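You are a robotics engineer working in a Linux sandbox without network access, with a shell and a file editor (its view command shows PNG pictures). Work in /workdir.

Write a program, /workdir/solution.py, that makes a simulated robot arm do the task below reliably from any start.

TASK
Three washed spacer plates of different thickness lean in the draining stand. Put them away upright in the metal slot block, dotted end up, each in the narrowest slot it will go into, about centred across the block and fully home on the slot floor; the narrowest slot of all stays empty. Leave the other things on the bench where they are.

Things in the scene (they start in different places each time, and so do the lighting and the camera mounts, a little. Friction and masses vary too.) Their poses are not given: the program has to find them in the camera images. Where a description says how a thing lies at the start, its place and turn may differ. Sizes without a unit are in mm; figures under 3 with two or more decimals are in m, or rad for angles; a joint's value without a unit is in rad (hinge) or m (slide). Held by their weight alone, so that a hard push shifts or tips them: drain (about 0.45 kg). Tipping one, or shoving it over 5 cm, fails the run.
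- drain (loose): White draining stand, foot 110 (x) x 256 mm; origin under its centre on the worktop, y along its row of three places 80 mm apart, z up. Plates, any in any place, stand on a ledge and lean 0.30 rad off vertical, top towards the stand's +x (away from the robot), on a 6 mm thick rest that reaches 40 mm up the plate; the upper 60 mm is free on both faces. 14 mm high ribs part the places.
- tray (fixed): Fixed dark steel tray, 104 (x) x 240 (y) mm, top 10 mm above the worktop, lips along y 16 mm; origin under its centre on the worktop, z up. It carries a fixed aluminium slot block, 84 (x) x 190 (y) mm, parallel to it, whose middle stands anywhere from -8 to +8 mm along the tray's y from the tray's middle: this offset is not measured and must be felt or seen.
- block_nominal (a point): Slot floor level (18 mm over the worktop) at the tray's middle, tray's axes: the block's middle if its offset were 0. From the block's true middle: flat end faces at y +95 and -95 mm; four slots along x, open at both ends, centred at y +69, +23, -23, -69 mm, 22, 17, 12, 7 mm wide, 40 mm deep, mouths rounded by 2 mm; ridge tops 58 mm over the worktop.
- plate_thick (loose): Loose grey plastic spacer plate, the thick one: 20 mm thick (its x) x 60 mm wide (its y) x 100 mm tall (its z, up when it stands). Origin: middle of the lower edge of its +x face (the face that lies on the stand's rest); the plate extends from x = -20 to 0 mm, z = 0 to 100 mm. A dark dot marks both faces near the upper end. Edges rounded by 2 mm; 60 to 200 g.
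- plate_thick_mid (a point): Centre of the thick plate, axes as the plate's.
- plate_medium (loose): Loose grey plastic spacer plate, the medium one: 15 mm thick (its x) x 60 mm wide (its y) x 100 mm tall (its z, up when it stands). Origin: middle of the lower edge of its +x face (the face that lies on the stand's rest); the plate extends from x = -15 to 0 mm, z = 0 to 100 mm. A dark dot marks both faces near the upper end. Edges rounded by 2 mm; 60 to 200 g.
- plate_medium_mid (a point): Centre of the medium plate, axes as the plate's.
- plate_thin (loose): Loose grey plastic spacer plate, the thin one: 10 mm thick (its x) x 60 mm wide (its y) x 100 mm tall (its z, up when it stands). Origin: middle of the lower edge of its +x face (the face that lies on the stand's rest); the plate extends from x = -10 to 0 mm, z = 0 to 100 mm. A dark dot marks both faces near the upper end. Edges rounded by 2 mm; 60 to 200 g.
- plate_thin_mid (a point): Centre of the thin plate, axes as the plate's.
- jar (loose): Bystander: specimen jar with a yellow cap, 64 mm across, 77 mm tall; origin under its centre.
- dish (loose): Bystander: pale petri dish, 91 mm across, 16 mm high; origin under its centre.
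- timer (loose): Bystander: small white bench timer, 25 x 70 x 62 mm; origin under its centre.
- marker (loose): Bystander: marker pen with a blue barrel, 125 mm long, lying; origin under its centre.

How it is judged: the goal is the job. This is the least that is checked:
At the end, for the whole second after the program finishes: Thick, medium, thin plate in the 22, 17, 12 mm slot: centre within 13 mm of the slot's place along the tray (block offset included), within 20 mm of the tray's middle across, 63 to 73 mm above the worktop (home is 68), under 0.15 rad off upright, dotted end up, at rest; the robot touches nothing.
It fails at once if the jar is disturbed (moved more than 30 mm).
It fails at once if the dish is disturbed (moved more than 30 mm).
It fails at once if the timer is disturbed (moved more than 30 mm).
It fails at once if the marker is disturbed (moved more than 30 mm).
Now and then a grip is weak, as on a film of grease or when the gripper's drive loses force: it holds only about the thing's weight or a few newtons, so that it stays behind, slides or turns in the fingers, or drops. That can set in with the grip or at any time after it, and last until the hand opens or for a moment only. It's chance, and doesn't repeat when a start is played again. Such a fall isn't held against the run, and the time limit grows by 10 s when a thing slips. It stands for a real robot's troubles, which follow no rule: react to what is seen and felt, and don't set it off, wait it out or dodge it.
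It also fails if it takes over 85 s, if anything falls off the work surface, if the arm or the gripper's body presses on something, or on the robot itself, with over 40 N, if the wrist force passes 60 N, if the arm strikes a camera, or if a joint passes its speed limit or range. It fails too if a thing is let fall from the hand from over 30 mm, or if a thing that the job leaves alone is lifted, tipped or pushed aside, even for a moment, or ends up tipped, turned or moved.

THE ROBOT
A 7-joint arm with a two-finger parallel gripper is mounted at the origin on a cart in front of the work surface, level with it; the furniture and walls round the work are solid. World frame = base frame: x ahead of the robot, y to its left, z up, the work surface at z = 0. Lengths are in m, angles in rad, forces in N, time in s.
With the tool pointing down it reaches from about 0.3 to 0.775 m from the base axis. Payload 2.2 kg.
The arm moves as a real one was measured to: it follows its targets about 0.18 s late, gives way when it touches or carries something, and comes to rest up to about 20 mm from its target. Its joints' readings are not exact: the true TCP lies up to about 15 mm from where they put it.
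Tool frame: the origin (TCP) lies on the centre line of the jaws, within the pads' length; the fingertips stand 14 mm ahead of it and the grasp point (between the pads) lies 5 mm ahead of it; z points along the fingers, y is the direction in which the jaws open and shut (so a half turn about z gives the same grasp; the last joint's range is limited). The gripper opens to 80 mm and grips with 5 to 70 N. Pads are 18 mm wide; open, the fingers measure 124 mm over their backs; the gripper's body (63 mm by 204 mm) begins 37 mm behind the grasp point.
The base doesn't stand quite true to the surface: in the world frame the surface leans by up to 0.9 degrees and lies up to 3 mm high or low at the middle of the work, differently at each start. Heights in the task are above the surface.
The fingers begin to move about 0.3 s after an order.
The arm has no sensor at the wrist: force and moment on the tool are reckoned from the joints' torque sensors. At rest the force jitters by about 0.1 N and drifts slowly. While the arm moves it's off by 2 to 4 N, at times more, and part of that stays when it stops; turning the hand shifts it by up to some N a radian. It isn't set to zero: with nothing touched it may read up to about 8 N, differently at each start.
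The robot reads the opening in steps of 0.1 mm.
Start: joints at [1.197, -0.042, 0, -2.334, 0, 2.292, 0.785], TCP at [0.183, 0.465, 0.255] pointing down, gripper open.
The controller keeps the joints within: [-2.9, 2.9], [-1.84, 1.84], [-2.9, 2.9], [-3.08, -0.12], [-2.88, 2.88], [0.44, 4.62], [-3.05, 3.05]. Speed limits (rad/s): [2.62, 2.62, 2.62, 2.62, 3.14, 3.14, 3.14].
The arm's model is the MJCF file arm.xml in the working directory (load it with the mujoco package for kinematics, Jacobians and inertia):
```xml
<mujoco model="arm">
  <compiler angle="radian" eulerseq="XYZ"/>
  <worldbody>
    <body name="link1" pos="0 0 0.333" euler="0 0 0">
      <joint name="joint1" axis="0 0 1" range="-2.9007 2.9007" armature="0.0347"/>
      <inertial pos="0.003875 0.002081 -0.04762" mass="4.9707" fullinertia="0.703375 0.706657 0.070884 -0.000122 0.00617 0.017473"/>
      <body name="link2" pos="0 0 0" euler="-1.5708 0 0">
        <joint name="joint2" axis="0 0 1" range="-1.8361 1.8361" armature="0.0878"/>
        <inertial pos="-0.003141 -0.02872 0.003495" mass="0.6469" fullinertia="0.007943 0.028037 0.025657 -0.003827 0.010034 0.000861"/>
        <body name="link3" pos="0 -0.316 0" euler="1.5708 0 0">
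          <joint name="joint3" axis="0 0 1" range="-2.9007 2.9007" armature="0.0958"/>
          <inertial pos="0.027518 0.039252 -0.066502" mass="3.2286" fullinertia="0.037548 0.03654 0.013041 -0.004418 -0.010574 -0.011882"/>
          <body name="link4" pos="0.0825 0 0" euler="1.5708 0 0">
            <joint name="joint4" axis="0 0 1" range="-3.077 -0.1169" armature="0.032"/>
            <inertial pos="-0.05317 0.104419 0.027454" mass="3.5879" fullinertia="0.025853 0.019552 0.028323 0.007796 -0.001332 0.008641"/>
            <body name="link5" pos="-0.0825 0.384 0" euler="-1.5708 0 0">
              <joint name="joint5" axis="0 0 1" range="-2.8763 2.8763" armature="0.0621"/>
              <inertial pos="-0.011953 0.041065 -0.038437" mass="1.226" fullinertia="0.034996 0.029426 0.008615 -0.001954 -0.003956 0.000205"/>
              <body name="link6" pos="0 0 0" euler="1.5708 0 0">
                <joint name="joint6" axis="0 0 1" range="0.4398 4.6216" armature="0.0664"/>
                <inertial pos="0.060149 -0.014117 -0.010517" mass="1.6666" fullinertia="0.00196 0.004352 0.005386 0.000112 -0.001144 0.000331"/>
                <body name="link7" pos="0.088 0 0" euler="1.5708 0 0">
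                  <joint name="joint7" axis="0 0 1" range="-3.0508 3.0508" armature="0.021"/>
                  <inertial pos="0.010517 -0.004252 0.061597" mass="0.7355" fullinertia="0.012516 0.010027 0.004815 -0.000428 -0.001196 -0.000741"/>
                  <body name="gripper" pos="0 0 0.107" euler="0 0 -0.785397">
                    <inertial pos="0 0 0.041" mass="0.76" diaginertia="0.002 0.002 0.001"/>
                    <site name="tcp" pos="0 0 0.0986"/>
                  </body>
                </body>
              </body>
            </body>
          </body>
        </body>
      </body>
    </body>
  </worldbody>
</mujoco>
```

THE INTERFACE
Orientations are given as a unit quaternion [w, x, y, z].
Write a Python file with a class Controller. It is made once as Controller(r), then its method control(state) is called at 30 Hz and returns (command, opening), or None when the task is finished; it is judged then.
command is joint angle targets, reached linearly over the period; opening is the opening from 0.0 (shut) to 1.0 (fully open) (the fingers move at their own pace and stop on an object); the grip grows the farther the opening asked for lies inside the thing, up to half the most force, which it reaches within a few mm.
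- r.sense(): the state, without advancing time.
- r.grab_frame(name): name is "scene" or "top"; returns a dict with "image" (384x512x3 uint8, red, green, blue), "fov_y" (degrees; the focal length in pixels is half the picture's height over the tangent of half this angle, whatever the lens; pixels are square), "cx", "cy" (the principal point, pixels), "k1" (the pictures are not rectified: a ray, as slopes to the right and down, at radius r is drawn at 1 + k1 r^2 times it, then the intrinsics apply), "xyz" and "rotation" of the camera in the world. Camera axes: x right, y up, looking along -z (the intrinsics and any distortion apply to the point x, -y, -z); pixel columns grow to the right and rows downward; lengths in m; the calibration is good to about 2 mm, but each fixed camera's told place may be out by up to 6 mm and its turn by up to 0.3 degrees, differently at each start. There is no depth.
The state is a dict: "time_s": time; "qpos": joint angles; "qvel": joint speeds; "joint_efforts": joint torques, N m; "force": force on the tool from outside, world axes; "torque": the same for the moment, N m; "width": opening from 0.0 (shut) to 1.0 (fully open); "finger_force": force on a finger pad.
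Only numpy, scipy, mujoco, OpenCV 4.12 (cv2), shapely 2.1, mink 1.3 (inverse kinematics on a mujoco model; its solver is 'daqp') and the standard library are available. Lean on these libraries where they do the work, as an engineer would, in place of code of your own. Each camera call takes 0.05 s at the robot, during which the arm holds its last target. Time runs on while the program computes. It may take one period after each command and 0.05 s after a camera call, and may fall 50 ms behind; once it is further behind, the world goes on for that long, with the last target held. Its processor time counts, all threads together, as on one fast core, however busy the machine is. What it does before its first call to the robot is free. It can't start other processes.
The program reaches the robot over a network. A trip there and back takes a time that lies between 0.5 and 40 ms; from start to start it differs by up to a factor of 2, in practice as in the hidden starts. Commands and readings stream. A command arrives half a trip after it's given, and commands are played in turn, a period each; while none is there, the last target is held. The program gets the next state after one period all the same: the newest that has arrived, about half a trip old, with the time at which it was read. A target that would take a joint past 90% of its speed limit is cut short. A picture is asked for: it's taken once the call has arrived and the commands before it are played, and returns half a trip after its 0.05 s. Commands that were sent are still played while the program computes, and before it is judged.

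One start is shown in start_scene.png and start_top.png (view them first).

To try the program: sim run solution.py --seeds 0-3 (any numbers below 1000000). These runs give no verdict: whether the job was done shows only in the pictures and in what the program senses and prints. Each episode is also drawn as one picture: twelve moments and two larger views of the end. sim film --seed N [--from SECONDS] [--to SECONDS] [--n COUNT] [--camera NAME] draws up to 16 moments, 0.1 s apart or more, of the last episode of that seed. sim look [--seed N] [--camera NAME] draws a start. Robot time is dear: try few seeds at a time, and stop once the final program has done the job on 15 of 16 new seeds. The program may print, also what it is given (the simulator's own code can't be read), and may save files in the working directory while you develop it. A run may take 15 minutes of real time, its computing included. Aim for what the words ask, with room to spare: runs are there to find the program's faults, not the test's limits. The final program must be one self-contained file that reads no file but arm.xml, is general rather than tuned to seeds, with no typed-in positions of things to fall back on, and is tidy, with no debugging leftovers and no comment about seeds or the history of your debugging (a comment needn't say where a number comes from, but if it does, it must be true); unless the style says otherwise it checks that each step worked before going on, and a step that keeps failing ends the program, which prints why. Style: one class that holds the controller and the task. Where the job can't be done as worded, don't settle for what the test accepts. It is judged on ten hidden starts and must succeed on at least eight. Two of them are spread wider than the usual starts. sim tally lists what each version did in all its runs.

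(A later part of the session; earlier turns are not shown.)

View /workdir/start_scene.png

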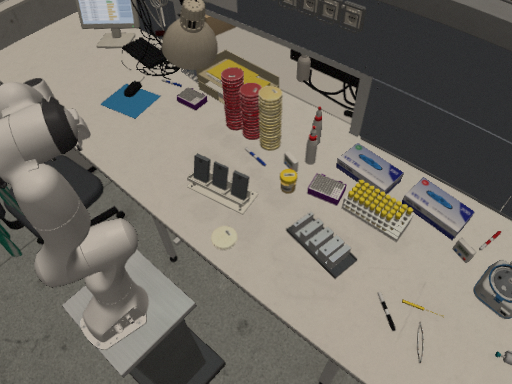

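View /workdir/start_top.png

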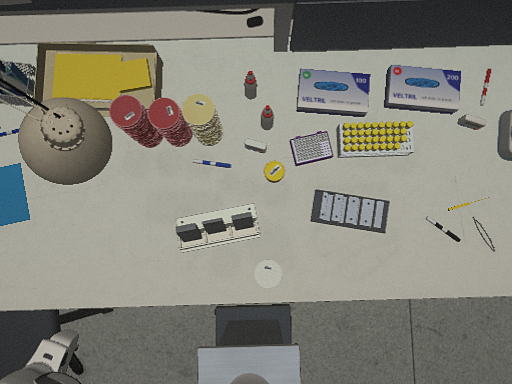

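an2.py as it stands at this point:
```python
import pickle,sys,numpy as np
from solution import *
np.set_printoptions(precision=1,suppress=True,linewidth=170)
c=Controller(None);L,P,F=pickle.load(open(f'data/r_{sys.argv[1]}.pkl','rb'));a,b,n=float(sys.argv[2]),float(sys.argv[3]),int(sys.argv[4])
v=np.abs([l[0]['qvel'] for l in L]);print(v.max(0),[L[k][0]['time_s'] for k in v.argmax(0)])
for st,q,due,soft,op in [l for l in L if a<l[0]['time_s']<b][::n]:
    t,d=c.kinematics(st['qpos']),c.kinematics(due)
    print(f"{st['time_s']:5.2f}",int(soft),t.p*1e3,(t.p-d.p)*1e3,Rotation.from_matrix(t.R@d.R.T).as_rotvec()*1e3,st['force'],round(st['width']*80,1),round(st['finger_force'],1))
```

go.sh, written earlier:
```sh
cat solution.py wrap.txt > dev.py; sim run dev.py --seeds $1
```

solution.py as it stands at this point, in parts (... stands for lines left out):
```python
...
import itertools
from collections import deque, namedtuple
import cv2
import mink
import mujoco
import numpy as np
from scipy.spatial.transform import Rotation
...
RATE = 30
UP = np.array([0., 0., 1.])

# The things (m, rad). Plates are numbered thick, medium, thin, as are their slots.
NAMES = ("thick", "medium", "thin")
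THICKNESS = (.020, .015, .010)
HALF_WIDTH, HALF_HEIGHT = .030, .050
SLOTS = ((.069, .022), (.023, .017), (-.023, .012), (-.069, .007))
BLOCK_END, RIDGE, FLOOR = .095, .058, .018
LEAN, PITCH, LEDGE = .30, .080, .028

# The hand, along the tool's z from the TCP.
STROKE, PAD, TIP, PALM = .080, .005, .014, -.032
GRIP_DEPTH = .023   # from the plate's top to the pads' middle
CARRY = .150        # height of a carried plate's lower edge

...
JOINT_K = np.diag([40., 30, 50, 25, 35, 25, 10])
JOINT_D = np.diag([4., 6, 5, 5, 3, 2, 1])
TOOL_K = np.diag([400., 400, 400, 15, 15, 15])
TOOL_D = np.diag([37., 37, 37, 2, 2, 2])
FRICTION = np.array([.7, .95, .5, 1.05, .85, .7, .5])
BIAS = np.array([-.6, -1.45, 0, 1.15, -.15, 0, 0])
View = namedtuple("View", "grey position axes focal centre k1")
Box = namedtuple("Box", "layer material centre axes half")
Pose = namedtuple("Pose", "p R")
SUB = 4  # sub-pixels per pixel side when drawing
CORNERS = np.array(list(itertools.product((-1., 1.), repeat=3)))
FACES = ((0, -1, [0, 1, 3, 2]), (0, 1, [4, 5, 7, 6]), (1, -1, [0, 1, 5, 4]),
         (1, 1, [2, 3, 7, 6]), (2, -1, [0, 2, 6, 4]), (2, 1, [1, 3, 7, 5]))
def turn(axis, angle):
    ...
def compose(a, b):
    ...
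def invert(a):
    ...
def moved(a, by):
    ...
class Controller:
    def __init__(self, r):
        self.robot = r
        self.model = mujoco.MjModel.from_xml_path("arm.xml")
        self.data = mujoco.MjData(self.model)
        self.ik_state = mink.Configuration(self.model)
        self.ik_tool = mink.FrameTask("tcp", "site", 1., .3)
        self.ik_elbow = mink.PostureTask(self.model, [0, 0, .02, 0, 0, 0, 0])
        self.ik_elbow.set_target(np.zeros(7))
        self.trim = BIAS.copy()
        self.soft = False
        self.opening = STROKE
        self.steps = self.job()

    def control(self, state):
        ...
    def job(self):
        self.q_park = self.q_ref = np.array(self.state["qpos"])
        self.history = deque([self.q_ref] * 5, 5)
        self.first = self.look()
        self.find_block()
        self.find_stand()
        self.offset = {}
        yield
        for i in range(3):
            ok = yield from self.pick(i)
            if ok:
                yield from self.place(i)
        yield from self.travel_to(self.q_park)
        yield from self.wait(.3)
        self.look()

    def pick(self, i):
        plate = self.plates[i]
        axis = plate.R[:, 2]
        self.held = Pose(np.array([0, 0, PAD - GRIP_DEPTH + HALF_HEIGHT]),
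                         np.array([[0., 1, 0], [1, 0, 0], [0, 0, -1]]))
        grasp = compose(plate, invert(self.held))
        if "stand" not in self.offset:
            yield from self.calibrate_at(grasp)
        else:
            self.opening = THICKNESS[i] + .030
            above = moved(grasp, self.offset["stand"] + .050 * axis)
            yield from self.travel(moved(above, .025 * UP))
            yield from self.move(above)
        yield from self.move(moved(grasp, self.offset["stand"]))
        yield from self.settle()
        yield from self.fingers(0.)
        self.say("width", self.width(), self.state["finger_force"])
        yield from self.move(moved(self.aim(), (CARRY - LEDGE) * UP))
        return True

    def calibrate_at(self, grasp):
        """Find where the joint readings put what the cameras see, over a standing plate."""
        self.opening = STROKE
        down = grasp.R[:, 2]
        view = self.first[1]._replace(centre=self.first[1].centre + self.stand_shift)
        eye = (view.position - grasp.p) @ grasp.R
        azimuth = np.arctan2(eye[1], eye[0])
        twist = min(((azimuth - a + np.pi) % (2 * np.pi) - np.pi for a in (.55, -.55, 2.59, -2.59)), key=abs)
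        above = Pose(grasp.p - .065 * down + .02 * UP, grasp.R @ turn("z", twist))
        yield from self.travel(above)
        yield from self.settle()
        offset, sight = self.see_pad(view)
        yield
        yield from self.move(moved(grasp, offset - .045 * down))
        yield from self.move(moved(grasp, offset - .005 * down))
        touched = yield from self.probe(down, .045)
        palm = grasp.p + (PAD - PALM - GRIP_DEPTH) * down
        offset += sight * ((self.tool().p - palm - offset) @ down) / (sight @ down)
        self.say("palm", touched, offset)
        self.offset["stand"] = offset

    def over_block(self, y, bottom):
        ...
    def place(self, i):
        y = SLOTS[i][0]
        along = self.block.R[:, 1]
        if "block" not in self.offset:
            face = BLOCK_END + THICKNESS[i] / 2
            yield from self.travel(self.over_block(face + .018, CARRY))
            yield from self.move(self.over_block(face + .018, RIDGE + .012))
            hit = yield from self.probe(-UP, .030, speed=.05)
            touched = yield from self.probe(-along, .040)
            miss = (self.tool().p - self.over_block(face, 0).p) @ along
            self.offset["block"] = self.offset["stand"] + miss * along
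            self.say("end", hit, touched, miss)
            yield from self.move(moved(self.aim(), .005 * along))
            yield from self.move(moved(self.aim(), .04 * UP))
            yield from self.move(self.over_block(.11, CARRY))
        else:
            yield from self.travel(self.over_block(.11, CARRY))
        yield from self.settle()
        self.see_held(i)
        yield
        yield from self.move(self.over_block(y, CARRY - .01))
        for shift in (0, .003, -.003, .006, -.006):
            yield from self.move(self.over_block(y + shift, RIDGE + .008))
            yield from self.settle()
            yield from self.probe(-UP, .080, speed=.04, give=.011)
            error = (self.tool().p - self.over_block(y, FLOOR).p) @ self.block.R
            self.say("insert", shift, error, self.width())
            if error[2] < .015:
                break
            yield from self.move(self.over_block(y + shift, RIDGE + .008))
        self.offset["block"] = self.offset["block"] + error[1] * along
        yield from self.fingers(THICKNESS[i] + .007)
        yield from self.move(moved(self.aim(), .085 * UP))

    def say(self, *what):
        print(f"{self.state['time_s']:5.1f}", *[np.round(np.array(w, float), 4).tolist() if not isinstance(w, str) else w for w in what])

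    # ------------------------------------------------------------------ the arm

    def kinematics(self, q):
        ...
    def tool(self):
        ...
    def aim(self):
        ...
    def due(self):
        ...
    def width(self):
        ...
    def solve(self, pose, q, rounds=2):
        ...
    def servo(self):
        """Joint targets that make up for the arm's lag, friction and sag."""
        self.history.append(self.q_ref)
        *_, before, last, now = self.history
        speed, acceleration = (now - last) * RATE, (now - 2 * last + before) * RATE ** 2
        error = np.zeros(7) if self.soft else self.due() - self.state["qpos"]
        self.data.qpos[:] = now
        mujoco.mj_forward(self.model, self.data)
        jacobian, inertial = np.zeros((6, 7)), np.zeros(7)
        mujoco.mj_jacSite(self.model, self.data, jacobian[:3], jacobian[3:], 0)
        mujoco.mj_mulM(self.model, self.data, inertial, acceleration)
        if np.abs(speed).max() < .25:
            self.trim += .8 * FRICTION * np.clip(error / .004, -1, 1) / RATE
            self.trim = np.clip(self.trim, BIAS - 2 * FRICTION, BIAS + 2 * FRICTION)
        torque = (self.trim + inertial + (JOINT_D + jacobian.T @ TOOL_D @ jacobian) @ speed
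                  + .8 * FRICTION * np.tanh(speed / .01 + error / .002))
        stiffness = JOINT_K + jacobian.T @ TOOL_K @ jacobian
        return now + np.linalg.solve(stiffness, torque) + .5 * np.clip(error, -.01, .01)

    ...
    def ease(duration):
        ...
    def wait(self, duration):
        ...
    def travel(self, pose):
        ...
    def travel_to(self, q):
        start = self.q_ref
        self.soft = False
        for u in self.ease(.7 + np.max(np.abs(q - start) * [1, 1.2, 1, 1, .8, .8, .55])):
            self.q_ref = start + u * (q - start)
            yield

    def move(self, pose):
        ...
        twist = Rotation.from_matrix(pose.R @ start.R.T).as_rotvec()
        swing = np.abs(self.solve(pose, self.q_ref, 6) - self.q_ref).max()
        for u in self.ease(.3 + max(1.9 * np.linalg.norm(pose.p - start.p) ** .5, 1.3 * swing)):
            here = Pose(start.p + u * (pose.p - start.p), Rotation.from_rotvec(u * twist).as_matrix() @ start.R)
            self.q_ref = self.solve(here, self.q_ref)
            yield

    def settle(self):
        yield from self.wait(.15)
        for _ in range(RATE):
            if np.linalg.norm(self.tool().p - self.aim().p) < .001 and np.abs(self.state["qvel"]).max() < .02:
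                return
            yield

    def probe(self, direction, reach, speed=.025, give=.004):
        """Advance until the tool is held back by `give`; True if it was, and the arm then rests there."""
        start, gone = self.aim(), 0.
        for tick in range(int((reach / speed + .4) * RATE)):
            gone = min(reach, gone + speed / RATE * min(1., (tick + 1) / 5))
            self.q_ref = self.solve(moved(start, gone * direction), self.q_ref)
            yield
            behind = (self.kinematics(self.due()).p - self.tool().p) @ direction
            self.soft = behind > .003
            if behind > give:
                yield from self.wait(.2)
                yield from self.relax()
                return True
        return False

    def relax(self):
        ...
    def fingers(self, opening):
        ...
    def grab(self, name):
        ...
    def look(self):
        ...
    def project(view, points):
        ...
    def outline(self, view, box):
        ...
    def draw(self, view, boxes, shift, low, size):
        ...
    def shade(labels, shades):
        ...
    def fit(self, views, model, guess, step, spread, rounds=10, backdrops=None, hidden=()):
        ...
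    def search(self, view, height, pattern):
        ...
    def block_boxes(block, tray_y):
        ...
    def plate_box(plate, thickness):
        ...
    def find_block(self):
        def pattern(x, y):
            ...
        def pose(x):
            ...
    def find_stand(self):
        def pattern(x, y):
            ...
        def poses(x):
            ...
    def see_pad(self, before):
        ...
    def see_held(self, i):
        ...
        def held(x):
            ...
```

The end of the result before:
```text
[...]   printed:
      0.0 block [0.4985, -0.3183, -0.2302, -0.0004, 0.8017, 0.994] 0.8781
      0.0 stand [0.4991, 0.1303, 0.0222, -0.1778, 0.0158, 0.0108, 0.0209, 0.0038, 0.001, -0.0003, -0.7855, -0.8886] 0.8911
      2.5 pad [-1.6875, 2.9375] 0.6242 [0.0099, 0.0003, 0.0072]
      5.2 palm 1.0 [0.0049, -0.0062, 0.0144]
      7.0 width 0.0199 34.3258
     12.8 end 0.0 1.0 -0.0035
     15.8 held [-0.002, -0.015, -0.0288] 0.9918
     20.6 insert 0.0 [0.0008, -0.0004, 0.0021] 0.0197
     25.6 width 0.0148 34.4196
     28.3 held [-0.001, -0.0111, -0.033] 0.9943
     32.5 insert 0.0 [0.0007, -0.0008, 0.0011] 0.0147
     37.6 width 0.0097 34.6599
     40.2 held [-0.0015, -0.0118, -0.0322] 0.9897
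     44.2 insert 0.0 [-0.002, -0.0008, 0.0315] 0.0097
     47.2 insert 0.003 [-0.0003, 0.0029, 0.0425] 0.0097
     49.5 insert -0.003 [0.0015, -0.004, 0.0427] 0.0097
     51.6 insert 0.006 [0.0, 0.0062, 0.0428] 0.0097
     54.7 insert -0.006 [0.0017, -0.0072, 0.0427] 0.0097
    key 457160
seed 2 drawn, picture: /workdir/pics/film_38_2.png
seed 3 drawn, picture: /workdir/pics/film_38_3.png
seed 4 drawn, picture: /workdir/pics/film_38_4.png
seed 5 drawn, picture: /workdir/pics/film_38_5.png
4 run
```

```bash
cd /workdir; python an2.py 457160 40 50 4;  python an2.py 464046 46.5 50 3; python an2.py 495526 48 52 3; sim film --seed 5 --from 42 --to 57 --n 12
```

View /workdir/pics/film_38_5.png

```text
[1.4 0.6 0.  0.6 0.2 0.6 1.7] [57.95, 1.5917, 16.125, 1.5917, 8.7583, 26.1917, 27.325]
40.02 0 [ 527.3 -220.5  245.8] [-0.2  1.4 -0.6] [0.9 2.4 1.7] [ 3.8 -3.1 -0.8] 9.7 35.0
40.15 0 [ 527.  -221.1  245.8] [-0.5  0.7 -0.6] [0.9 2.4 0.4] [ 3.9 -3.4 -0.7] 9.7 35.0
40.35 0 [ 526.7 -221.8  245.8] [-0.8  0.  -0.6] [ 0.9  2.4 -0.8] [ 4.  -3.4 -0.7] 9.7 35.0
40.48 0 [ 526.4 -222.7  245.8] [-0.6  1.5 -0.2] [ 1.1  3.  -0.1] [ 4.3 -2.5 -0.5] 9.7 35.0
40.62 0 [ 522.3 -233.7  244.1] [-1.7  3.9  0.3] [1.9 6.1 1.5] [ 4.6 -1.6 -0.6] 9.7 35.0
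40.75 0 [ 515.5 -260.6  239.7] [-2.8  3.3  0.4] [3.8 5.4 0.7] [ 3.5 -2.5 -0.2] 9.7 35.0
40.88 0 [ 507.6 -296.   233.5] [-3.5  0.8 -0.4] [3.7 5.4 0.6] [ 3.2 -4.1  0.1] 9.7 35.0
41.02 0 [ 501.1 -327.6  227.5] [-3.4 -0.8 -1.3] [2.  6.6 1.8] [ 3.9 -5.8 -0.7] 9.7 35.0
41.15 0 [ 497.8 -346.7  224.1] [-2.5 -1.  -1.5] [0.8 6.3 2.9] [ 4.  -4.9 -0.3] 9.7 35.0
41.28 0 [ 497.3 -351.8  223.9] [-1.6 -0.2 -0.7] [0.3 4.5 2. ] [ 4.5 -3.4 -0.1] 9.7 35.0
41.42 0 [ 498.1 -351.1  223.9] [-0.9  0.7  0.2] [1.4 3.2 2.2] [ 4.8 -2.8  0.2] 9.7 35.0
41.55 0 [ 498.7 -351.6  217.4] [-0.3  0.2  3. ] [-0.2  0.6  1.6] [ 4.9 -3.6  0.5] 9.7 35.0
41.68 0 [ 498.6 -351.7  197.4] [-0.3  0.1  2.4] [-0.8  0.6  1.1] [ 4.6 -3.5 -0.6] 9.7 35.0
41.82 0 [ 498.3 -351.5  171.4] [-0.6  0.2 -1.2] [ 1.   2.2 -0.7] [ 3.8 -3.9 -1. ] 9.7 35.0
41.95 0 [ 498.5 -351.8  152.7] [-0.5 -0.  -3.6] [ 1.4  2.8 -1.7] [ 3.5 -3.3 -2.1] 9.7 35.0
42.08 0 [ 498.7 -352.   148.3] [-0.2 -0.2 -2.5] [ 0.9  2.2 -1.8] [ 4.1 -3.5 -0.8] 9.7 35.0
42.22 0 [ 499.4 -352.5  151.1] [ 0.4 -0.7  0.5] [-1.8 -1.5 -1.7] [ 3.5 -3.7 -0.5] 9.7 35.0
42.35 0 [ 499.5 -352.5  151.6] [ 0.5 -0.8  1. ] [-2.2 -2.2 -1.8] [ 3.2 -3.5 -0.8] 9.7 35.0
42.48 0 [ 499.5 -352.5  151.6] [ 0.5 -0.8  1. ] [-2.2 -2.1 -1.8] [ 3.3 -3.5 -1.1] 9.7 35.0
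42.62 0 [ 499.5 -352.5  151.6] [ 0.5 -0.8  1. ] [-2.2 -2.1 -1.2] [ 3.3 -3.4 -0.9] 9.7 35.0
42.75 0 [ 499.5 -352.5  151.6] [ 0.5 -0.8  1. ] [-2.2 -2.1 -1. ] [ 3.4 -3.6 -0.9] 9.7 35.0
42.88 0 [ 499.4 -352.5  151.6] [ 0.5 -0.7  0.9] [-2.1 -1.9 -1. ] [ 3.1 -3.5 -1.1] 9.7 35.0
43.02 0 [ 499.4 -352.5  151.5] [ 0.4 -0.7  0.9] [-2.  -1.8 -1. ] [ 3.3 -3.5 -0.9] 9.7 35.0
43.15 0 [ 499.4 -352.4  151.5] [ 0.4 -0.7  0.9] [-1.9 -1.7 -1. ] [ 3.2 -3.6 -1.3] 9.7 35.0
43.28 0 [ 499.3 -352.4  151.4] [ 0.4 -0.7  1. ] [-1.9 -1.6 -1. ] [ 3.1 -3.5 -1. ] 9.7 35.0
43.42 0 [ 498.4 -351.8  148.4] [-0.5 -0.   1.4] [ 0.9  2.4 -0.1] [ 3.3 -3.4 -0.7] 9.7 35.0
43.55 0 [ 498.5 -351.9  144.8] [-0.4 -0.1  3.1] [0.6 1.4 0.2] [ 2.4 -3.   5.3] 9.7 35.0
43.68 1 [ 498.8 -352.   144.7] [-0.2 -0.3  8.3] [-0.3  0.1  0.2] [ 1.6 -2.7  7. ] 9.7 35.0
43.82 1 [ 498.9 -352.1  144.6] [-0.1 -0.3 13.6] [-0.5 -0.2  0.2] [ 1.  -2.1  9.3] 9.7 35.0
43.95 1 [ 499.  -352.2  144.8] [ 0.  -0.4 16.8] [-1.1 -1.   0.2] [ 3.1 -3.4 -0.1] 9.7 35.0
44.08 1 [ 498.  -352.3  140.2] [-0.9 -0.4  7.1] [ 1.1  2.5 -0.9] [ 2.9 -5.1 -0.8] 9.7 35.0
44.22 0 [ 496.8 -352.1  134.1] [-1.9  0.1 -8.6] [ 4.5  7.2 -1.6] [ 3.7 -6.2 -2. ] 9.7 35.0
44.35 0 [ 497.1 -352.5  135.5] [-1.6 -0.3 -8.3] [ 3.3  5.5 -1.8] [ 3.7 -4.9 -1.9] 9.7 35.0
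44.48 0 [ 497.7 -352.6  143. ] [-1.1 -0.6 -3.3] [ 1.2  2.4 -1.5] [ 3.4 -4.7 -1.1] 9.7 35.0
44.62 0 [ 497.9 -352.3  151.5] [-1.  -0.5  1.7] [ 0.6  1.2 -0.9] [ 3.7 -4.1  0.1] 9.7 35.0
44.75 0 [ 497.9 -352.1  153. ] [-1.1 -0.4  2.4] [ 0.8  1.3 -0.7] [ 4.3 -4.7 -1.1] 9.7 35.0
44.88 0 [ 497.8 -351.4  150.7] [-1.4 -0.6  0.1] [2.3 3.5 0.1] [ 3.7 -4.5 -1.2] 9.7 35.0
45.02 0 [ 498.7 -349.5  149.5] [-0.9 -0.3 -1.1] [0.7 1.5 3.5] [ 3.6 -4.2 -1.3] 9.7 35.0
45.15 0 [ 499.2 -348.8  149.3] [-0.4  0.1 -1.3] [0.3 0.8 5. ] [ 3.3 -3.9 -1.1] 9.7 35.0
45.28 0 [ 499.2 -348.8  149.3] [-0.4  0.1 -1.3] [0.3 0.8 5. ] [ 3.6 -3.8 -1.1] 9.7 35.0
45.42 0 [ 499.2 -348.8  149.3] [-0.4  0.1 -1.3] [0.3 0.9 5. ] [ 3.2 -3.8 -1.2] 9.7 35.0
45.55 0 [ 499.2 -348.8  149.3] [-0.5  0.1 -1.3] [0.3 0.9 4.1] [ 3.4 -3.6 -1.2] 9.7 35.0
45.68 0 [ 499.2 -348.8  149.3] [-0.4  0.1 -1.3] [0.3 0.8 2.5] [ 3.5 -4.  -1.1] 9.7 35.0
45.82 0 [ 499.2 -348.8  149.3] [-0.5  0.1 -1.3] [0.4 0.9 1.6] [ 3.4 -4.1 -1.1] 9.7 35.0
45.95 0 [ 499.2 -348.7  149.3] [-0.5  0.1 -1.3] [0.5 1.  1.7] [ 3.4 -4.  -1. ] 9.7 35.0
46.08 0 [ 499.1 -348.7  149.3] [-0.5  0.1 -1.3] [0.7 1.3 1.6] [ 3.3 -3.9 -1.2] 9.7 35.0
46.22 0 [ 499.1 -348.7  149.3] [-0.5  0.1 -1.3] [0.7 1.3 1. ] [ 3.5 -4.2 -1.1] 9.7 35.0
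46.35 0 [ 499.1 -348.7  149.1] [-0.6  0.1 -0.1] [0.8 1.4 0.8] [ 3.3 -3.9 -0.9] 9.7 35.0
46.48 0 [ 498.4 -348.2  146.2] [-1.2  0.6  1.8] [3.3 5.  0.8] [ 3.7 -4.3 -1.2] 9.7 35.0
46.62 1 [ 498.9 -348.6  145. ] [-0.8  0.3  6. ] [2.  3.3 0.7] [ 2.4 -3.3  4.2] 9.7 35.0
46.75 1 [ 498.9 -348.6  144.8] [-0.7  0.2 11.2] [1.9 3.  0.7] [ 2.3 -3.4  6.3] 9.7 35.0
46.88 1 [ 499.  -348.7  144.8] [-0.6  0.1 15.5] [1.4 2.4 0.7] [ 2.1 -2.8  9.6] 9.7 35.0
47.02 1 [ 499.2 -348.8  145.1] [-0.4  0.  13.2] [0.5 1.1 0.6] [ 4.1 -4.1  4.8] 9.7 35.0
47.15 1 [ 499.2 -348.8  145. ] [-0.1  0.   2.6] [0.1 0.2 0.1] [ 4.1 -4.3  4.8] 9.7 35.0
47.28 0 [ 499.3 -348.9  145.3] [ 0.1 -0.1  0.2] [-0.3 -0.4 -0. ] [ 3.2 -3.6  0.9] 9.7 35.0
47.42 0 [ 499.2 -348.8  145.9] [-0.1  0.1 -0.6] [0.4 0.6 0.2] [ 3.7 -3.8 -1.8] 9.7 35.0
47.55 0 [ 498.9 -348.5  148.3] [-0.7  0.3 -1.1] [1.8 2.6 0.6] [ 4.  -3.6 -1.6] 9.7 35.0
47.68 0 [ 499.  -348.6  150.1] [-0.6  0.2 -0.5] [1.2 1.9 0.8] [ 4.  -3.2 -1. ] 9.7 35.0
47.82 0 [ 499.  -348.8  150.2] [-0.4  0.9 -0.4] [1.1 1.7 0.5] [ 4.2 -3.  -1.2] 9.7 35.0
47.95 0 [ 498.2 -351.5  150.9] [-0.5  1.3  0.3] [ 0.9  1.4 -3.7] [ 3.9 -3.  -1. ] 9.7 35.0
48.08 0 [ 497.6 -354.4  151.8] [-0.7  0.2  1.2] [ 1.1  1.5 -8.3] [ 3.9 -3.3 -1.1] 9.7 35.0
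48.22 0 [ 497.5 -354.5  151.4] [-0.8  0.2  0.8] [ 1.4  1.9 -8.4] [ 3.9 -3.1 -1.2] 9.7 35.0
48.35 0 [ 497.3 -354.4  150.6] [-1.   0.3  0. ] [ 2.1  2.9 -6.8] [ 3.7 -3.5 -0.8] 9.7 35.0
48.48 0 [ 497.3 -354.4  150.4] [-1.   0.3 -0.2] [ 2.1  3.  -5.1] [ 3.8 -3.6 -0.8] 9.7 35.0
48.62 0 [ 497.5 -354.5  150.6] [-0.8  0.2  0.1] [ 1.3  2.  -3.9] [ 3.6 -3.5 -0.5] 9.7 35.0
48.75 0 [ 497.8 -354.7  148. ] [-0.5 -0.1  1. ] [ 0.5  1.1 -2.8] [ 3.4 -3.7 -0.2] 9.7 35.0
48.88 0 [ 498.8 -355.4  144.9] [ 0.5 -0.7  3.3] [-2.2 -2.6 -2.2] [ 1.9 -4.2  6.8] 9.7 35.0
49.02 1 [ 498.9 -355.6  145. ] [ 0.6 -0.9  8.7] [-2.9 -3.4 -2.2] [ 1.6 -3.6  7.4] 9.7 35.0
49.15 1 [ 499.  -355.7  144.9] [ 0.8 -1.  13.9] [-3.4 -4.1 -2.2] [ 1.3 -3.1  9.7] 9.7 35.0
49.28 1 [ 499.3 -355.8  145.2] [ 1.  -1.2 16. ] [-4.2 -5.2 -2.2] [ 4.  -4.2  5.6] 9.7 35.0
49.42 1 [ 499.5 -355.9  145.2] [ 0.6 -0.6  8. ] [-2.5 -3.1 -1. ] [ 3.4 -3.9  6.1] 9.7 35.0
49.55 0 [ 499.6 -356.   145.3] [ 0.2 -0.1  0.1] [-0.3 -0.5  0. ] [ 2.6 -4.   3.9] 9.7 35.0
49.68 0 [ 499.7 -356.1  145.6] [ 0.3 -0.3  0. ] [-0.9 -1.3 -0.1] [ 2.2 -4.4  0.4] 9.7 35.0
49.82 0 [ 499.6 -356.   146.5] [ 0.8 -0.7 -1.5] [-2.7 -3.6 -1.1] [ 3.  -4.5 -0.6] 9.7 35.0
49.95 0 [ 498.6 -355.3  147.8] [ 0.3 -0.5 -2.6] [-1.3 -1.5 -1.9] [ 2.7 -4.4 -0.3] 9.7 35.0
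[1.4 0.6 0.  0.6 0.1 0.6 2.3] [2.1167, 57.1833, 46.95, 24.2833, 30.5167, 57.2167, 30.55]
46.52 0 [481.4 208.6 236.6] [ 0.2 -0.8 -0.7] [-1.9  1.6 -1.1] [-2.  -1.6 -3.9] 9.7 34.8
46.62 0 [481.4 208.7 236.7] [ 0.2 -0.8 -0.7] [-1.9  1.6 -1. ] [-1.9 -1.7 -3.9] 9.7 34.8
46.78 0 [481.4 208.8 236.8] [ 0.1 -0.6 -0.6] [-1.8  1.4 -0.8] [-1.9 -1.6 -3.9] 9.7 34.8
46.88 0 [481.3 208.8 236.8] [ 0.2 -0.4 -0.5] [-1.8  1.3 -0.8] [-1.8 -1.4 -3.8] 9.7 34.8
46.98 0 [480.9 206.5 236.6] [ 0.4  1.5 -0.3] [ 0.5 -2.6  1.3] [-1.7 -0.8 -3.6] 9.7 34.8
47.08 0 [478.6 197.1 235.8] [ 0.   3.6 -0.1] [ 3.4 -5.5  2.6] [-1.7 -0.  -3.7] 9.7 34.8
47.18 0 [474.9 178.5 234.3] [-0.5  4.   0.3] [ 5.9 -5.2  1.7] [-3.  -0.3 -5.2] 9.7 34.8
47.28 0 [470.6 153.  232.3] [-0.9  2.6  0.8] [ 8.1 -3.9 -0.2] [-1.9 -1.4 -3.6] 9.7 34.8
47.38 0 [466.1 125.7 230. ] [-1.1  0.3  0.9] [ 8.8 -3.2 -1.1] [-2.  -2.7 -3.3] 9.7 34.8
47.48 0 [461.9 102.  227.5] [-1.6 -1.2  0.6] [ 7.  -3.  -0.5] [-2.6 -2.8 -3.2] 9.7 34.8
47.58 0 [458.7  86.2 225.4] [-2.3 -1.3  0.1] [ 5.2 -2.5  0.8] [-2.8 -2.9 -3.5] 9.7 34.8
47.68 0 [456.9  79.2 224.2] [-2.7 -0.5 -0.4] [ 4.  -1.4  1.8] [-2.6 -2.6 -3.7] 9.7 34.8
47.78 0 [456.8  78.9 224.1] [-2.5  0.8 -0.3] [ 3.3 -0.1  2.5] [-2.5 -1.5 -3.6] 9.7 34.8
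47.88 0 [457.   79.2 224.4] [-2.4  1.2  1. ] [3.  0.8 3.2] [-2.  -1.3 -3. ] 9.7 34.8
47.98 0 [457.3  79.2 221.3] [-2.1  1.1  3.7] [2.8 2.3 3. ] [-1.7 -1.4 -2.3] 9.7 34.8
48.08 0 [458.   79.1 210.5] [-1.4  1.1  5. ] [2.9 0.2 3. ] [-1.8 -1.5 -2.2] 9.7 34.8
48.18 0 [457.9  78.9 192.8] [-1.5  0.9  3.7] [2.5 0.5 3. ] [-1.5 -2.3 -2.8] 9.7 34.8
48.28 0 [457.6  78.8 173.4] [-1.8  0.8  1.1] [2.  2.5 3. ] [-1.9 -1.5 -4.8] 9.7 34.8
48.38 0 [457.6  78.9 158. ] [-1.8  0.9 -1.1] [1.6 4.  3.1] [-2.1 -1.7 -4.6] 9.7 34.8
48.48 0 [457.8  79.  150.1] [-1.5  1.  -1.9] [1.3 4.9 3. ] [-1.9 -2.  -4.3] 9.7 34.8
48.58 0 [458.   78.9 149.3] [-1.3  0.9 -1.1] [0.6 4.4 2.4] [-1.8 -2.3 -3. ] 9.7 34.8
48.68 0 [458.5  78.9 150.3] [-0.8  0.9 -0.1] [0.4 2.2 1.8] [-1.9 -2.2 -3.2] 9.7 34.8
48.78 0 [458.6  78.8 150.4] [-0.8  0.8  0. ] [0.4 2.  1.6] [-2.  -2.  -3.1] 9.7 34.8
48.88 0 [458.6  78.6 150.4] [-0.8  0.6  0. ] [0.4 2.  1.2] [-2.2 -2.  -3.5] 9.7 34.8
48.98 0 [458.6  78.5 150.4] [-0.7  0.5  0.2] [0.4 2.  0.9] [-2.  -1.9 -3.2] 9.7 34.8
49.08 0 [458.7  78.5 149.6] [-0.7  0.5  1.5] [0.3 1.8 1.1] [-2.2 -2.  -3. ] 9.7 34.8
49.18 0 [459.1  78.5 146.4] [-0.2  0.5  2.2] [-0.2  0.5  1.9] [-1.8 -1.8 -3.4] 9.7 34.8
49.28 0 [460.3  78.7 144.4] [0.9 0.7 4.3] [ 0.2 -4.9  1.3] [-3.1 -1.6  1.4] 9.7 34.9
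49.38 1 [461.2  78.7 144.4] [1.8 0.7 8.2] [ 1.1 -9.2  0.9] [-4.5 -2.2  5.2] 9.7 34.9
49.48 1 [461.8  78.8 144.4] [ 2.4  0.8 12.2] [  1.7 -11.9   0.9] [-5.  -2.4  6.6] 9.7 34.9
49.58 1 [462.3  78.9 144.3] [ 2.9  0.9 16.2] [  2.2 -14.4   0.9] [-5.4 -2.6  9.8] 9.7 34.9
49.68 1 [462.4  78.9 144.4] [ 3.1  0.9 16.6] [  2.4 -15.5   0.9] [-1.6 -2.2  5.1] 9.7 34.9
49.78 1 [462.5  78.9 144.4] [ 2.   0.6 11.1] [  1.6 -10.3   0.6] [-2.1 -2.2  4.5] 9.7 34.9
49.88 1 [462.5  78.9 144.4] [0.5 0.1 2.8] [ 0.4 -2.7  0.1] [-2.1 -1.9  4.6] 9.7 34.9
49.98 0 [462.6  78.9 144.5] [0.1 0.  0.2] [ 0.1 -0.4 -0. ] [-2.7 -1.8  0.5] 9.7 34.9
[1.3 0.5 0.  0.6 0.1 0.6 2.3] [1.9833, 58.7083, 12.95, 48.375, 17.5417, 29.0083, 45.675]
48.01 0 [512.5 282.3 247.7] [ 0.3  0.  -0.7] [-1.2  0.8 -0.7] [-2.   4.3 -1.7] 9.7 34.9
48.11 0 [512.1 278.5 247.1] [ 0.8  2.7 -0.2] [ 2.4 -3.2  1.7] [-2.4  5.4 -2.3] 9.7 34.9
48.21 0 [510.1 266.4 245.1] [0.4 4.8 0.2] [ 6.7 -4.   1.8] [-3.1  5.7 -2.1] 9.7 34.9
48.31 0 [507.3 245.1 241.8] [0.1 4.6 0.6] [10.7 -1.9 -0.3] [-1.9  5.9 -2.2] 9.7 34.9
48.41 0 [504.4 217.5 237.7] [0.1 2.1 0.8] [10.8 -1.1 -1.5] [-1.   4.8 -1.7] 9.7 34.9
48.51 0 [501.2 190.1 233.3] [-0.2 -0.6  0.6] [ 8.7 -1.2 -2. ] [-0.3  4.  -1.3] 9.7 34.9
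48.61 0 [498.  168.6 229.2] [-1.  -1.8  0.1] [ 6.7 -0.9 -1.2] [-1.7  3.2 -1.7] 9.7 34.9
48.71 0 [495.5 155.7 226.4] [-1.9 -1.4 -0.5] [ 5.  -0.4  0.6] [-1.8  3.4 -2.5] 9.7 34.9
48.81 0 [494.4 151.5 225.1] [-2.4 -0.1 -0.8] [3.6 0.8 1.4] [-2.   4.4 -2. ] 9.7 34.9
48.91 0 [494.4 152.  225.4] [-2.3  0.9 -0.4] [3.1 1.6 2.5] [-1.6  5.6 -2. ] 9.7 34.9
49.01 0 [494.6 152.  225.2] [-2.1  0.9  1.6] [2.8 2.6 2.4] [-1.7  4.7 -0.9] 9.7 34.9
49.11 0 [495.1 152.  219.7] [-1.6  0.9  4.1] [2.5 3.3 2.5] [-1.9  5.6 -0.5] 9.7 34.9
49.21 0 [495.6 151.9 206.1] [-1.1  0.9  4.4] [2.5 2.  2.6] [-1.5  4.7 -0.5] 9.7 34.9
49.31 0 [495.3 151.8 186.8] [-1.4  0.7  2.1] [1.8 3.4 2.6] [-1.9  4.7 -1.5] 9.7 34.9
49.41 0 [495.1 151.7 167.9] [-1.6  0.7 -0.8] [1.1 5.3 2.6] [-1.3  4.2 -1.2] 9.7 34.9
49.51 0 [495.3 151.9 154.9] [-1.4  0.9 -2.5] [1.  5.7 2.6] [-0.8  4.3 -2.4] 9.7 34.9
49.61 0 [495.7 152.  150.2] [-1.   0.9 -2.2] [0.7 4.9 2.3] [-0.2  4.6 -2.3] 9.7 34.9
49.71 0 [496.1 152.  151.3] [-0.6  1.  -0.5] [0.7 2.5 1.6] [-1.   4.5 -1.2] 9.7 34.9
49.81 0 [496.6 152.1 152.8] [-0.1  1.1  1. ] [ 1.  -0.4  1.3] [-0.6  4.6 -0.7] 9.7 34.9
49.91 0 [496.7 152.  152.8] [-0.   1.   1.1] [ 1.  -0.6  1.2] [-0.8  4.6 -0.9] 9.7 34.9
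50.01 0 [496.7 151.8 152.8] [0.  0.8 1. ] [ 1.  -0.6  0.8] [-1.   4.4 -1.2] 9.7 34.9
50.11 0 [496.8 151.6 152.8] [0.1 0.6 1. ] [ 1.  -0.5  0.5] [-0.8  4.5 -1. ] 9.7 34.9
50.21 0 [496.8 151.6 152.8] [0.1 0.6 1. ] [ 0.9 -0.6  0.5] [-0.8  4.4 -0.9] 9.7 34.9
50.31 0 [496.8 151.6 152.8] [0.1 0.6 1.1] [ 0.6 -0.7  1. ] [-0.9  4.4 -1.3] 9.7 34.9
50.41 0 [496.8 151.6 152.8] [0.1 0.6 1. ] [ 0.6 -0.7  1. ] [-0.9  4.4 -1.2] 9.7 34.9
50.51 0 [496.8 151.5 152.8] [0.1 0.5 1. ] [ 0.6 -0.7  1. ] [-0.8  4.5 -1.2] 9.7 34.9
50.61 0 [496.8 151.5 152.8] [0.1 0.4 1. ] [ 0.6 -0.7  0.8] [-0.8  4.5 -1.4] 9.7 34.9
50.71 0 [496.9 151.4 152.8] [0.2 0.3 1. ] [ 0.6 -0.7  0.6] [-1.1  4.5 -1.3] 9.7 34.9
50.81 0 [496.8 151.3 152.7] [0.1 0.3 0.9] [ 0.5 -0.5  0.5] [-0.7  4.3 -1.3] 9.7 34.9
50.91 0 [496.8 151.3 151.9] [0.1 0.3 1.4] [-0.1 -0.3  0.9] [-0.8  4.4 -1.2] 9.7 34.9
51.01 0 [497.  151.2 148.2] [0.3 0.2 1.3] [-1.5 -1.3  0. ] [-1.2  3.   4.8] 9.7 34.9
51.11 1 [498.2 151.5 148.1] [1.5 0.4 5.3] [ 0.1 -7.3 -0.6] [-1.7  4.   5. ] 9.7 34.9
51.21 1 [498.2 151.3 148. ] [1.5 0.3 9.2] [ 0.4 -8.2 -0.9] [-2.6  4.4  7.9] 9.7 34.9
51.31 1 [498.5 151.4 148. ] [ 1.7  0.4 13.1] [ 0.8 -9.3 -0.8] [-2.7  4.   9. ] 9.7 34.9
51.41 1 [499.2 151.7 148. ] [ 2.5  0.7 16.2] [  2.2 -13.   -0.7] [-2.8  3.7 11.9] 9.7 35.0
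51.51 1 [499.3 151.7 148.2] [ 2.6  0.7 16.4] [  2.4 -13.5  -0.7] [-0.2  4.4  6.3] 9.7 35.0
51.61 1 [499.3 151.7 148.2] [1.2 0.3 8.2] [ 1.2 -6.7 -0.4] [-0.3  4.5  6.3] 9.7 35.0
51.71 0 [499.3 151.7 148.2] [0.2 0.1 0.8] [ 0.2 -0.9 -0. ] [-0.5  4.3  5.9] 9.7 35.0
51.81 0 [499.4 151.7 148.4] [0.1 0.  0.2] [ 0.2 -0.6 -0. ] [-1.6  4.3  2. ] 9.7 35.0
51.91 0 [499.5 151.8 148.7] [ 0.6  0.2 -0.1] [ 0.8 -3.4  0. ] [-0.6  4.4 -1.5] 9.7 34.9
picture: /workdir/pics/part_0_5.png
```

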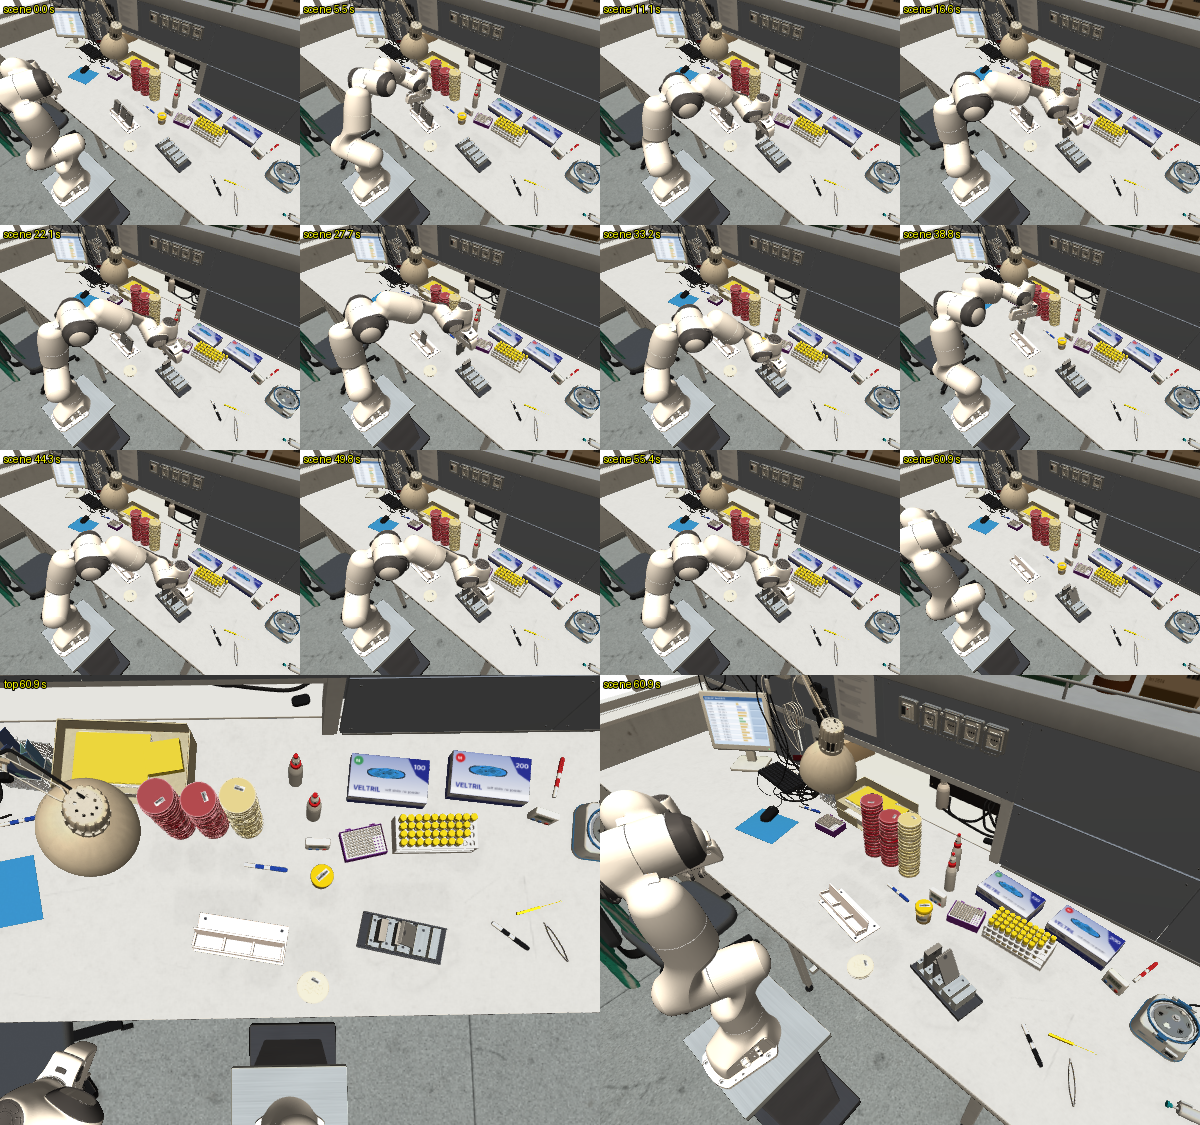

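```bash
cd /workdir; python - <<'E'
s=open('solution.py').read()
s=s.replace(".30, .080, .028",".30, .080, .023")
a=s.index("        yield from self.settle()\n        self.see_held(i)");b=s.index("        yield from self.fingers(THICKNESS[i] + .007)")
s=s[:a]+'''        yield from self.wait(.25)
        self.see_held(i)
        yield
        yield from self.move(self.over_block(y, CARRY - .01))
        yield from self.move(self.over_block(y, RIDGE + .012))
        yield from self.settle(.0008, along)
        for _ in range(4):
            yield from self.probe(-UP, .080, speed=.05, give=.007)
            error = (self.tool().p - self.over_block(y, FLOOR).p) @ self.block.R
            self.say("insert", error, self.width())
            if error[2] < .012:
                break
            ok = yield from self.wriggle()
            self.say("wriggle", ok)
        self.offset["block"] = self.offset["block"] + (error[1] - np.clip(error[1], -.0007, .0007)) * along
'''+s[b:]
s=s.replace('''    def say(self''','''    def wriggle(self):
        """Slide the plate to and fro under a light load; True once it has sunk."""
        start = self.tool()
        self.soft, self.pressing = False, True
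        for t in np.arange(1, 5 * RATE) / RATE:
            sideways = (.002 + .0016 * t) * np.sin(3.8 * t) * self.block.R[:, 1]
            pose = Pose(start.p + sideways - min(.008, .03 * t) * UP, turn("z", .02 * np.sin(6.5 * t)) @ start.R)
            self.q_ref = self.solve(pose, self.q_ref)
            yield
            sunk = start.p[2] - self.tool().p[2] > .0035
            if sunk:
                break
        self.pressing = False
        yield from self.relax()
        return sunk

    def say(self''')
s=s.replace("self.soft = False\n        self.opening = STROKE","self.soft = self.pressing = False\n        self.opening = STROKE")
s=s.replace('''        if np.abs(speed).max() < .25:''','''        if self.pressing:
            error -= np.linalg.pinv(jacobian)[:, 2] * (jacobian[2] @ error)
        if np.abs(speed).max() < .25:''')
a=s.index("    def settle(self)");b=s.index("    def probe(")
s=s[:a]+'''    def settle(self, tolerance, along=None):
        yield from self.wait(.12)
        for _ in range(RATE):
            miss = self.tool().p - self.aim().p
            if np.linalg.norm(miss if along is None else miss @ along) < tolerance:
                return
            yield

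'''+s[b:]
s=s.replace('''        yield from self.settle()
        yield from self.fingers(0.)''','''        yield from self.settle(.003)
        yield from self.fingers(0.)''')
s=s.replace('''        yield from self.settle()
        offset, sight''','''        yield from self.wait(.3)
        offset, sight''')
s=s.replace('''            above = moved(grasp, self.offset["stand"] + .050 * axis)
            yield from self.travel(moved(above, .025 * UP))
            yield from self.move(above)
''','''            yield from self.travel(moved(grasp, self.offset["stand"] + .055 * axis + .015 * UP))
''').replace("THICKNESS[i] + .030","THICKNESS[i] + .036")
s=s.replace('''            yield from self.move(moved(self.aim(), .005 * along))
            yield from self.move(moved(self.aim(), .04 * UP))
            yield from self.move(self.over_block(.11, CARRY))''','''            yield from self.move(self.over_block(face + .025, CARRY - .03))''')
s=s.replace('''        yield from self.move(self.over_block(y, CARRY - .01))
''','''        yield from self.move(self.over_block(y, CARRY - .01 if i else .09))
''')
open('solution.py','w').write(s)
E
sh go.sh 5-12 | grep -v -e ' block ' -e ' stand ' -e drawn -e printed
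```

```text
seed 5: ran (44.65 s, 0.56 s of it while the program computed)
  peaks (forces smoothed over 0.04 s; joint_speed as a share of its limit): {'wrist_N': 10.97, 'joint_speed': 0.55}
      2.6 pad [-1.5625, 3.4375] 0.6596 [0.0106, 0.0014, 0.0086]
      5.2 palm 1.0 [0.0045, -0.0064, 0.0173]
      7.0 width 0.0199 34.2651
     12.7 end 0.0 1.0 -0.0033
     13.8 held [-0.003, -0.0168, -0.0139] 0.9933
     17.2 insert [0.0009, -0.0006, 0.0012] 0.0197
     21.8 width 0.0148 34.6112
     24.4 held [-0.0031, -0.0137, -0.0194] 0.993
     28.0 insert [0.0005, -0.0009, 0.002] 0.0147
     32.7 width 0.0097 34.7656
     35.2 held [-0.0018, -0.0161, -0.0413] 0.9915
     38.9 insert [0.0002, -0.0011, 0.0027] 0.0097
    key 457160
seed 6: ran (50.1 s, 0.71 s of it while the program computed)
  peaks (forces smoothed over 0.04 s; joint_speed as a share of its limit): {'wrist_N': 11.74, 'joint_speed': 0.73}
      3.6 pad [-1.6875, 1.6875] 0.5747 [0.006, -0.0015, 0.0036]
      6.6 palm 1.0 [-0.0014, -0.0043, 0.0149]
      8.3 width 0.0197 34.4784
     14.5 end 0.0 1.0 0.0026
     15.6 held [-0.0131, -0.0066, -0.0658] 0.9915
     18.9 insert [0.0009, 0.0008, 0.0016] 0.0197
     24.3 width 0.0148 34.6076
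     27.6 held [-0.0127, -0.0074, -0.0652] 0.9915
     32.0 insert [0.0017, 0.0006, 0.0022] 0.0147
     37.2 width 0.0097 34.7699
     40.4 held [-0.0129, -0.0068, -0.0565] 0.9884
     45.2 insert [0.0017, 0.0002, 0.0012] 0.0097
    key 479706
seed 7: ran (44.2 s, 0.57 s of it while the program computed)
  peaks (forces smoothed over 0.04 s; joint_speed as a share of its limit): {'wrist_N': 12.17, 'joint_speed': 0.51}
      2.9 pad [-1.6875, 4.3125] 0.5032 [0.012, 0.0024, 0.0099]
      5.5 palm 1.0 [0.0069, -0.003, 0.0173]
      7.2 width 0.0197 34.3905
     12.8 end 0.0 1.0 -0.0023
     13.9 held [0.0022, -0.0141, -0.0352] 0.9943
     17.3 insert [0.0004, -0.0002, 0.0007] 0.0197
     21.9 width 0.0148 34.3291
     24.3 held [0.0014, -0.0158, -0.0185] 0.9945
     28.0 insert [0.0002, -0.001, 0.0] 0.0147
     32.5 width 0.0097 34.5333
     34.9 held [0.0026, -0.0155, -0.0339] 0.9935
     38.6 insert [0.0005, -0.0013, 0.0015] 0.0097
    key 472539
seed 8: ran (50.93 s, 0.73 s of it while the program computed)
  peaks (forces smoothed over 0.04 s; joint_speed as a share of its limit): {'wrist_N': 12.33, 'joint_speed': 0.74}
      3.6 pad [-1.0625, 2.5625] 0.4395 [0.0067, 0.0016, 0.0048]
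      6.8 palm 1.0 [0.0019, -0.0009, 0.0123]
      8.5 width 0.0197 34.6213
     14.8 end 0.0 1.0 0.0019
     15.9 held [-0.0072, -0.0067, -0.0628] 0.986
     19.3 insert [0.0009, 0.001, 0.0009] 0.0197
     24.7 width 0.0148 34.5226
     28.1 held [-0.0078, -0.0061, -0.0612] 0.9843
     32.7 insert [0.0013, 0.0004, 0.0016] 0.0147
     38.0 width 0.0097 34.7079
     41.3 held [-0.0084, -0.007, -0.0574] 0.9905
     46.0 insert [0.0005, 0.0003, 0.0007] 0.0097
    key 464318
seed 9: ran (44.27 s, 0.47 s of it while the program computed)
  peaks (forces smoothed over 0.04 s; joint_speed as a share of its limit): {'wrist_N': 11.69, 'joint_speed': 0.52}
      2.6 pad [-0.9375, 1.5625] 0.657 [0.0053, 0.0001, 0.0038]
      5.3 palm 1.0 [-0.0006, -0.0065, 0.012]
      7.0 width 0.0197 34.5184
     12.6 end 0.0 1.0 -0.0021
     13.7 held [-0.0026, -0.0073, -0.0223] 0.9935
     17.1 insert [0.0007, -0.0003, 0.001] 0.0197
     21.6 width 0.0147 34.697
     24.0 held [0.0014, -0.0095, -0.0865] 0.9915
     27.6 insert [0.0008, -0.001, 0.0068] 0.0147
     32.4 width 0.0097 34.7685
     35.0 held [0.0018, -0.0073, -0.072] 0.9847
     38.6 insert [0.0006, -0.001, 0.0054] 0.0097
    key 467784
seed 10: ran (51.87 s, 0.72 s of it while the program computed)
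  peaks (forces smoothed over 0.04 s; joint_speed as a share of its limit): {'wrist_N': 11.98, 'joint_speed': 0.71}
      3.6 pad [-3.0625, -0.3125] 0.4222 [0.0047, -0.0078, 0.0007]
      6.6 palm 1.0 [-0.0002, -0.0102, 0.0079]
      8.4 width 0.0199 34.2935
     14.4 end 0.0 1.0 0.0049
     15.5 held [-0.0096, -0.0021, -0.0541] 0.9908
     19.8 insert [0.0019, 0.0006, 0.0032] 0.0197
     24.9 width 0.0148 33.9951
     28.0 held [-0.0103, -0.001, -0.0367] 0.9888
     32.4 insert [0.0019, 0.0001, 0.0023] 0.0148
     37.6 width 0.0097 34.7904
     40.8 held [-0.0105, -0.0031, -0.0652] 0.9899
     43.7 insert [0.0019, 0.0005, 0.0442] 0.0097
     45.5 wriggle 1.0
     47.0 insert [0.0018, -0.0028, 0.0039] 0.0097
    key 485117
seed 11: ran (50.9 s, 0.65 s of it while the program computed)
  peaks (forces smoothed over 0.04 s; joint_speed as a share of its limit): {'wrist_N': 14.73, 'joint_speed': 0.74}
      3.3 pad [-3.6875, 2.5625] 0.6954 [0.012, -0.0046, 0.0063]
      6.3 palm 1.0 [0.0091, -0.0064, 0.0104]
      8.0 width 0.0199 34.2348
     14.0 end 0.0 1.0 0.0083
     15.1 held [-0.004, -0.0103, -0.046] 0.9925
     18.5 insert [0.0022, 0.0011, -0.0007] 0.0197
     23.8 width 0.0148 34.5578
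     27.1 held [-0.0052, -0.0101, -0.0525] 0.9916
     31.0 insert [0.0021, 0.0005, 0.0003] 0.0147
     36.4 width 0.0097 34.6442
     39.7 held [-0.0053, -0.012, -0.0613] 0.9913
     42.7 insert [0.0026, 0.0017, 0.0413] 0.0097
     44.6 wriggle 1.0
     46.0 insert [0.0031, 0.0001, 0.0011] 0.0097
    key 450985
seed 12: ran (46.14 s, 0.79 s of it while the program computed)
  peaks (forces smoothed over 0.04 s; joint_speed as a share of its limit): {'wrist_N': 12.5, 'joint_speed': 0.56}
      2.9 pad [-2.5625, 2.4375] 0.6552 [0.011, -0.002, 0.0057]
      5.6 palm 1.0 [0.0064, -0.0076, 0.0126]
      7.3 width 0.0197 34.4241
     13.1 end 0.0 1.0 -0.0038
     14.2 held [-0.0023, -0.0078, -0.0415] 0.9954
     17.5 insert [0.0021, -0.0002, 0.0013] 0.0197
     22.1 width 0.0147 34.8594
     24.8 held [-0.0018, -0.0094, -0.0551] 0.9917
     27.6 insert [-0.0019, -0.0011, 0.0362] 0.0147
     28.1 wriggle 1.0
     29.4 insert [-0.0014, -0.0014, 0.0048] 0.0147
     34.2 width 0.0097 34.6841
     36.7 held [-0.0018, -0.0067, -0.0429] 0.991
     40.5 insert [0.0009, -0.0013, 0.0024] 0.0097
    key 449353
8 run
```

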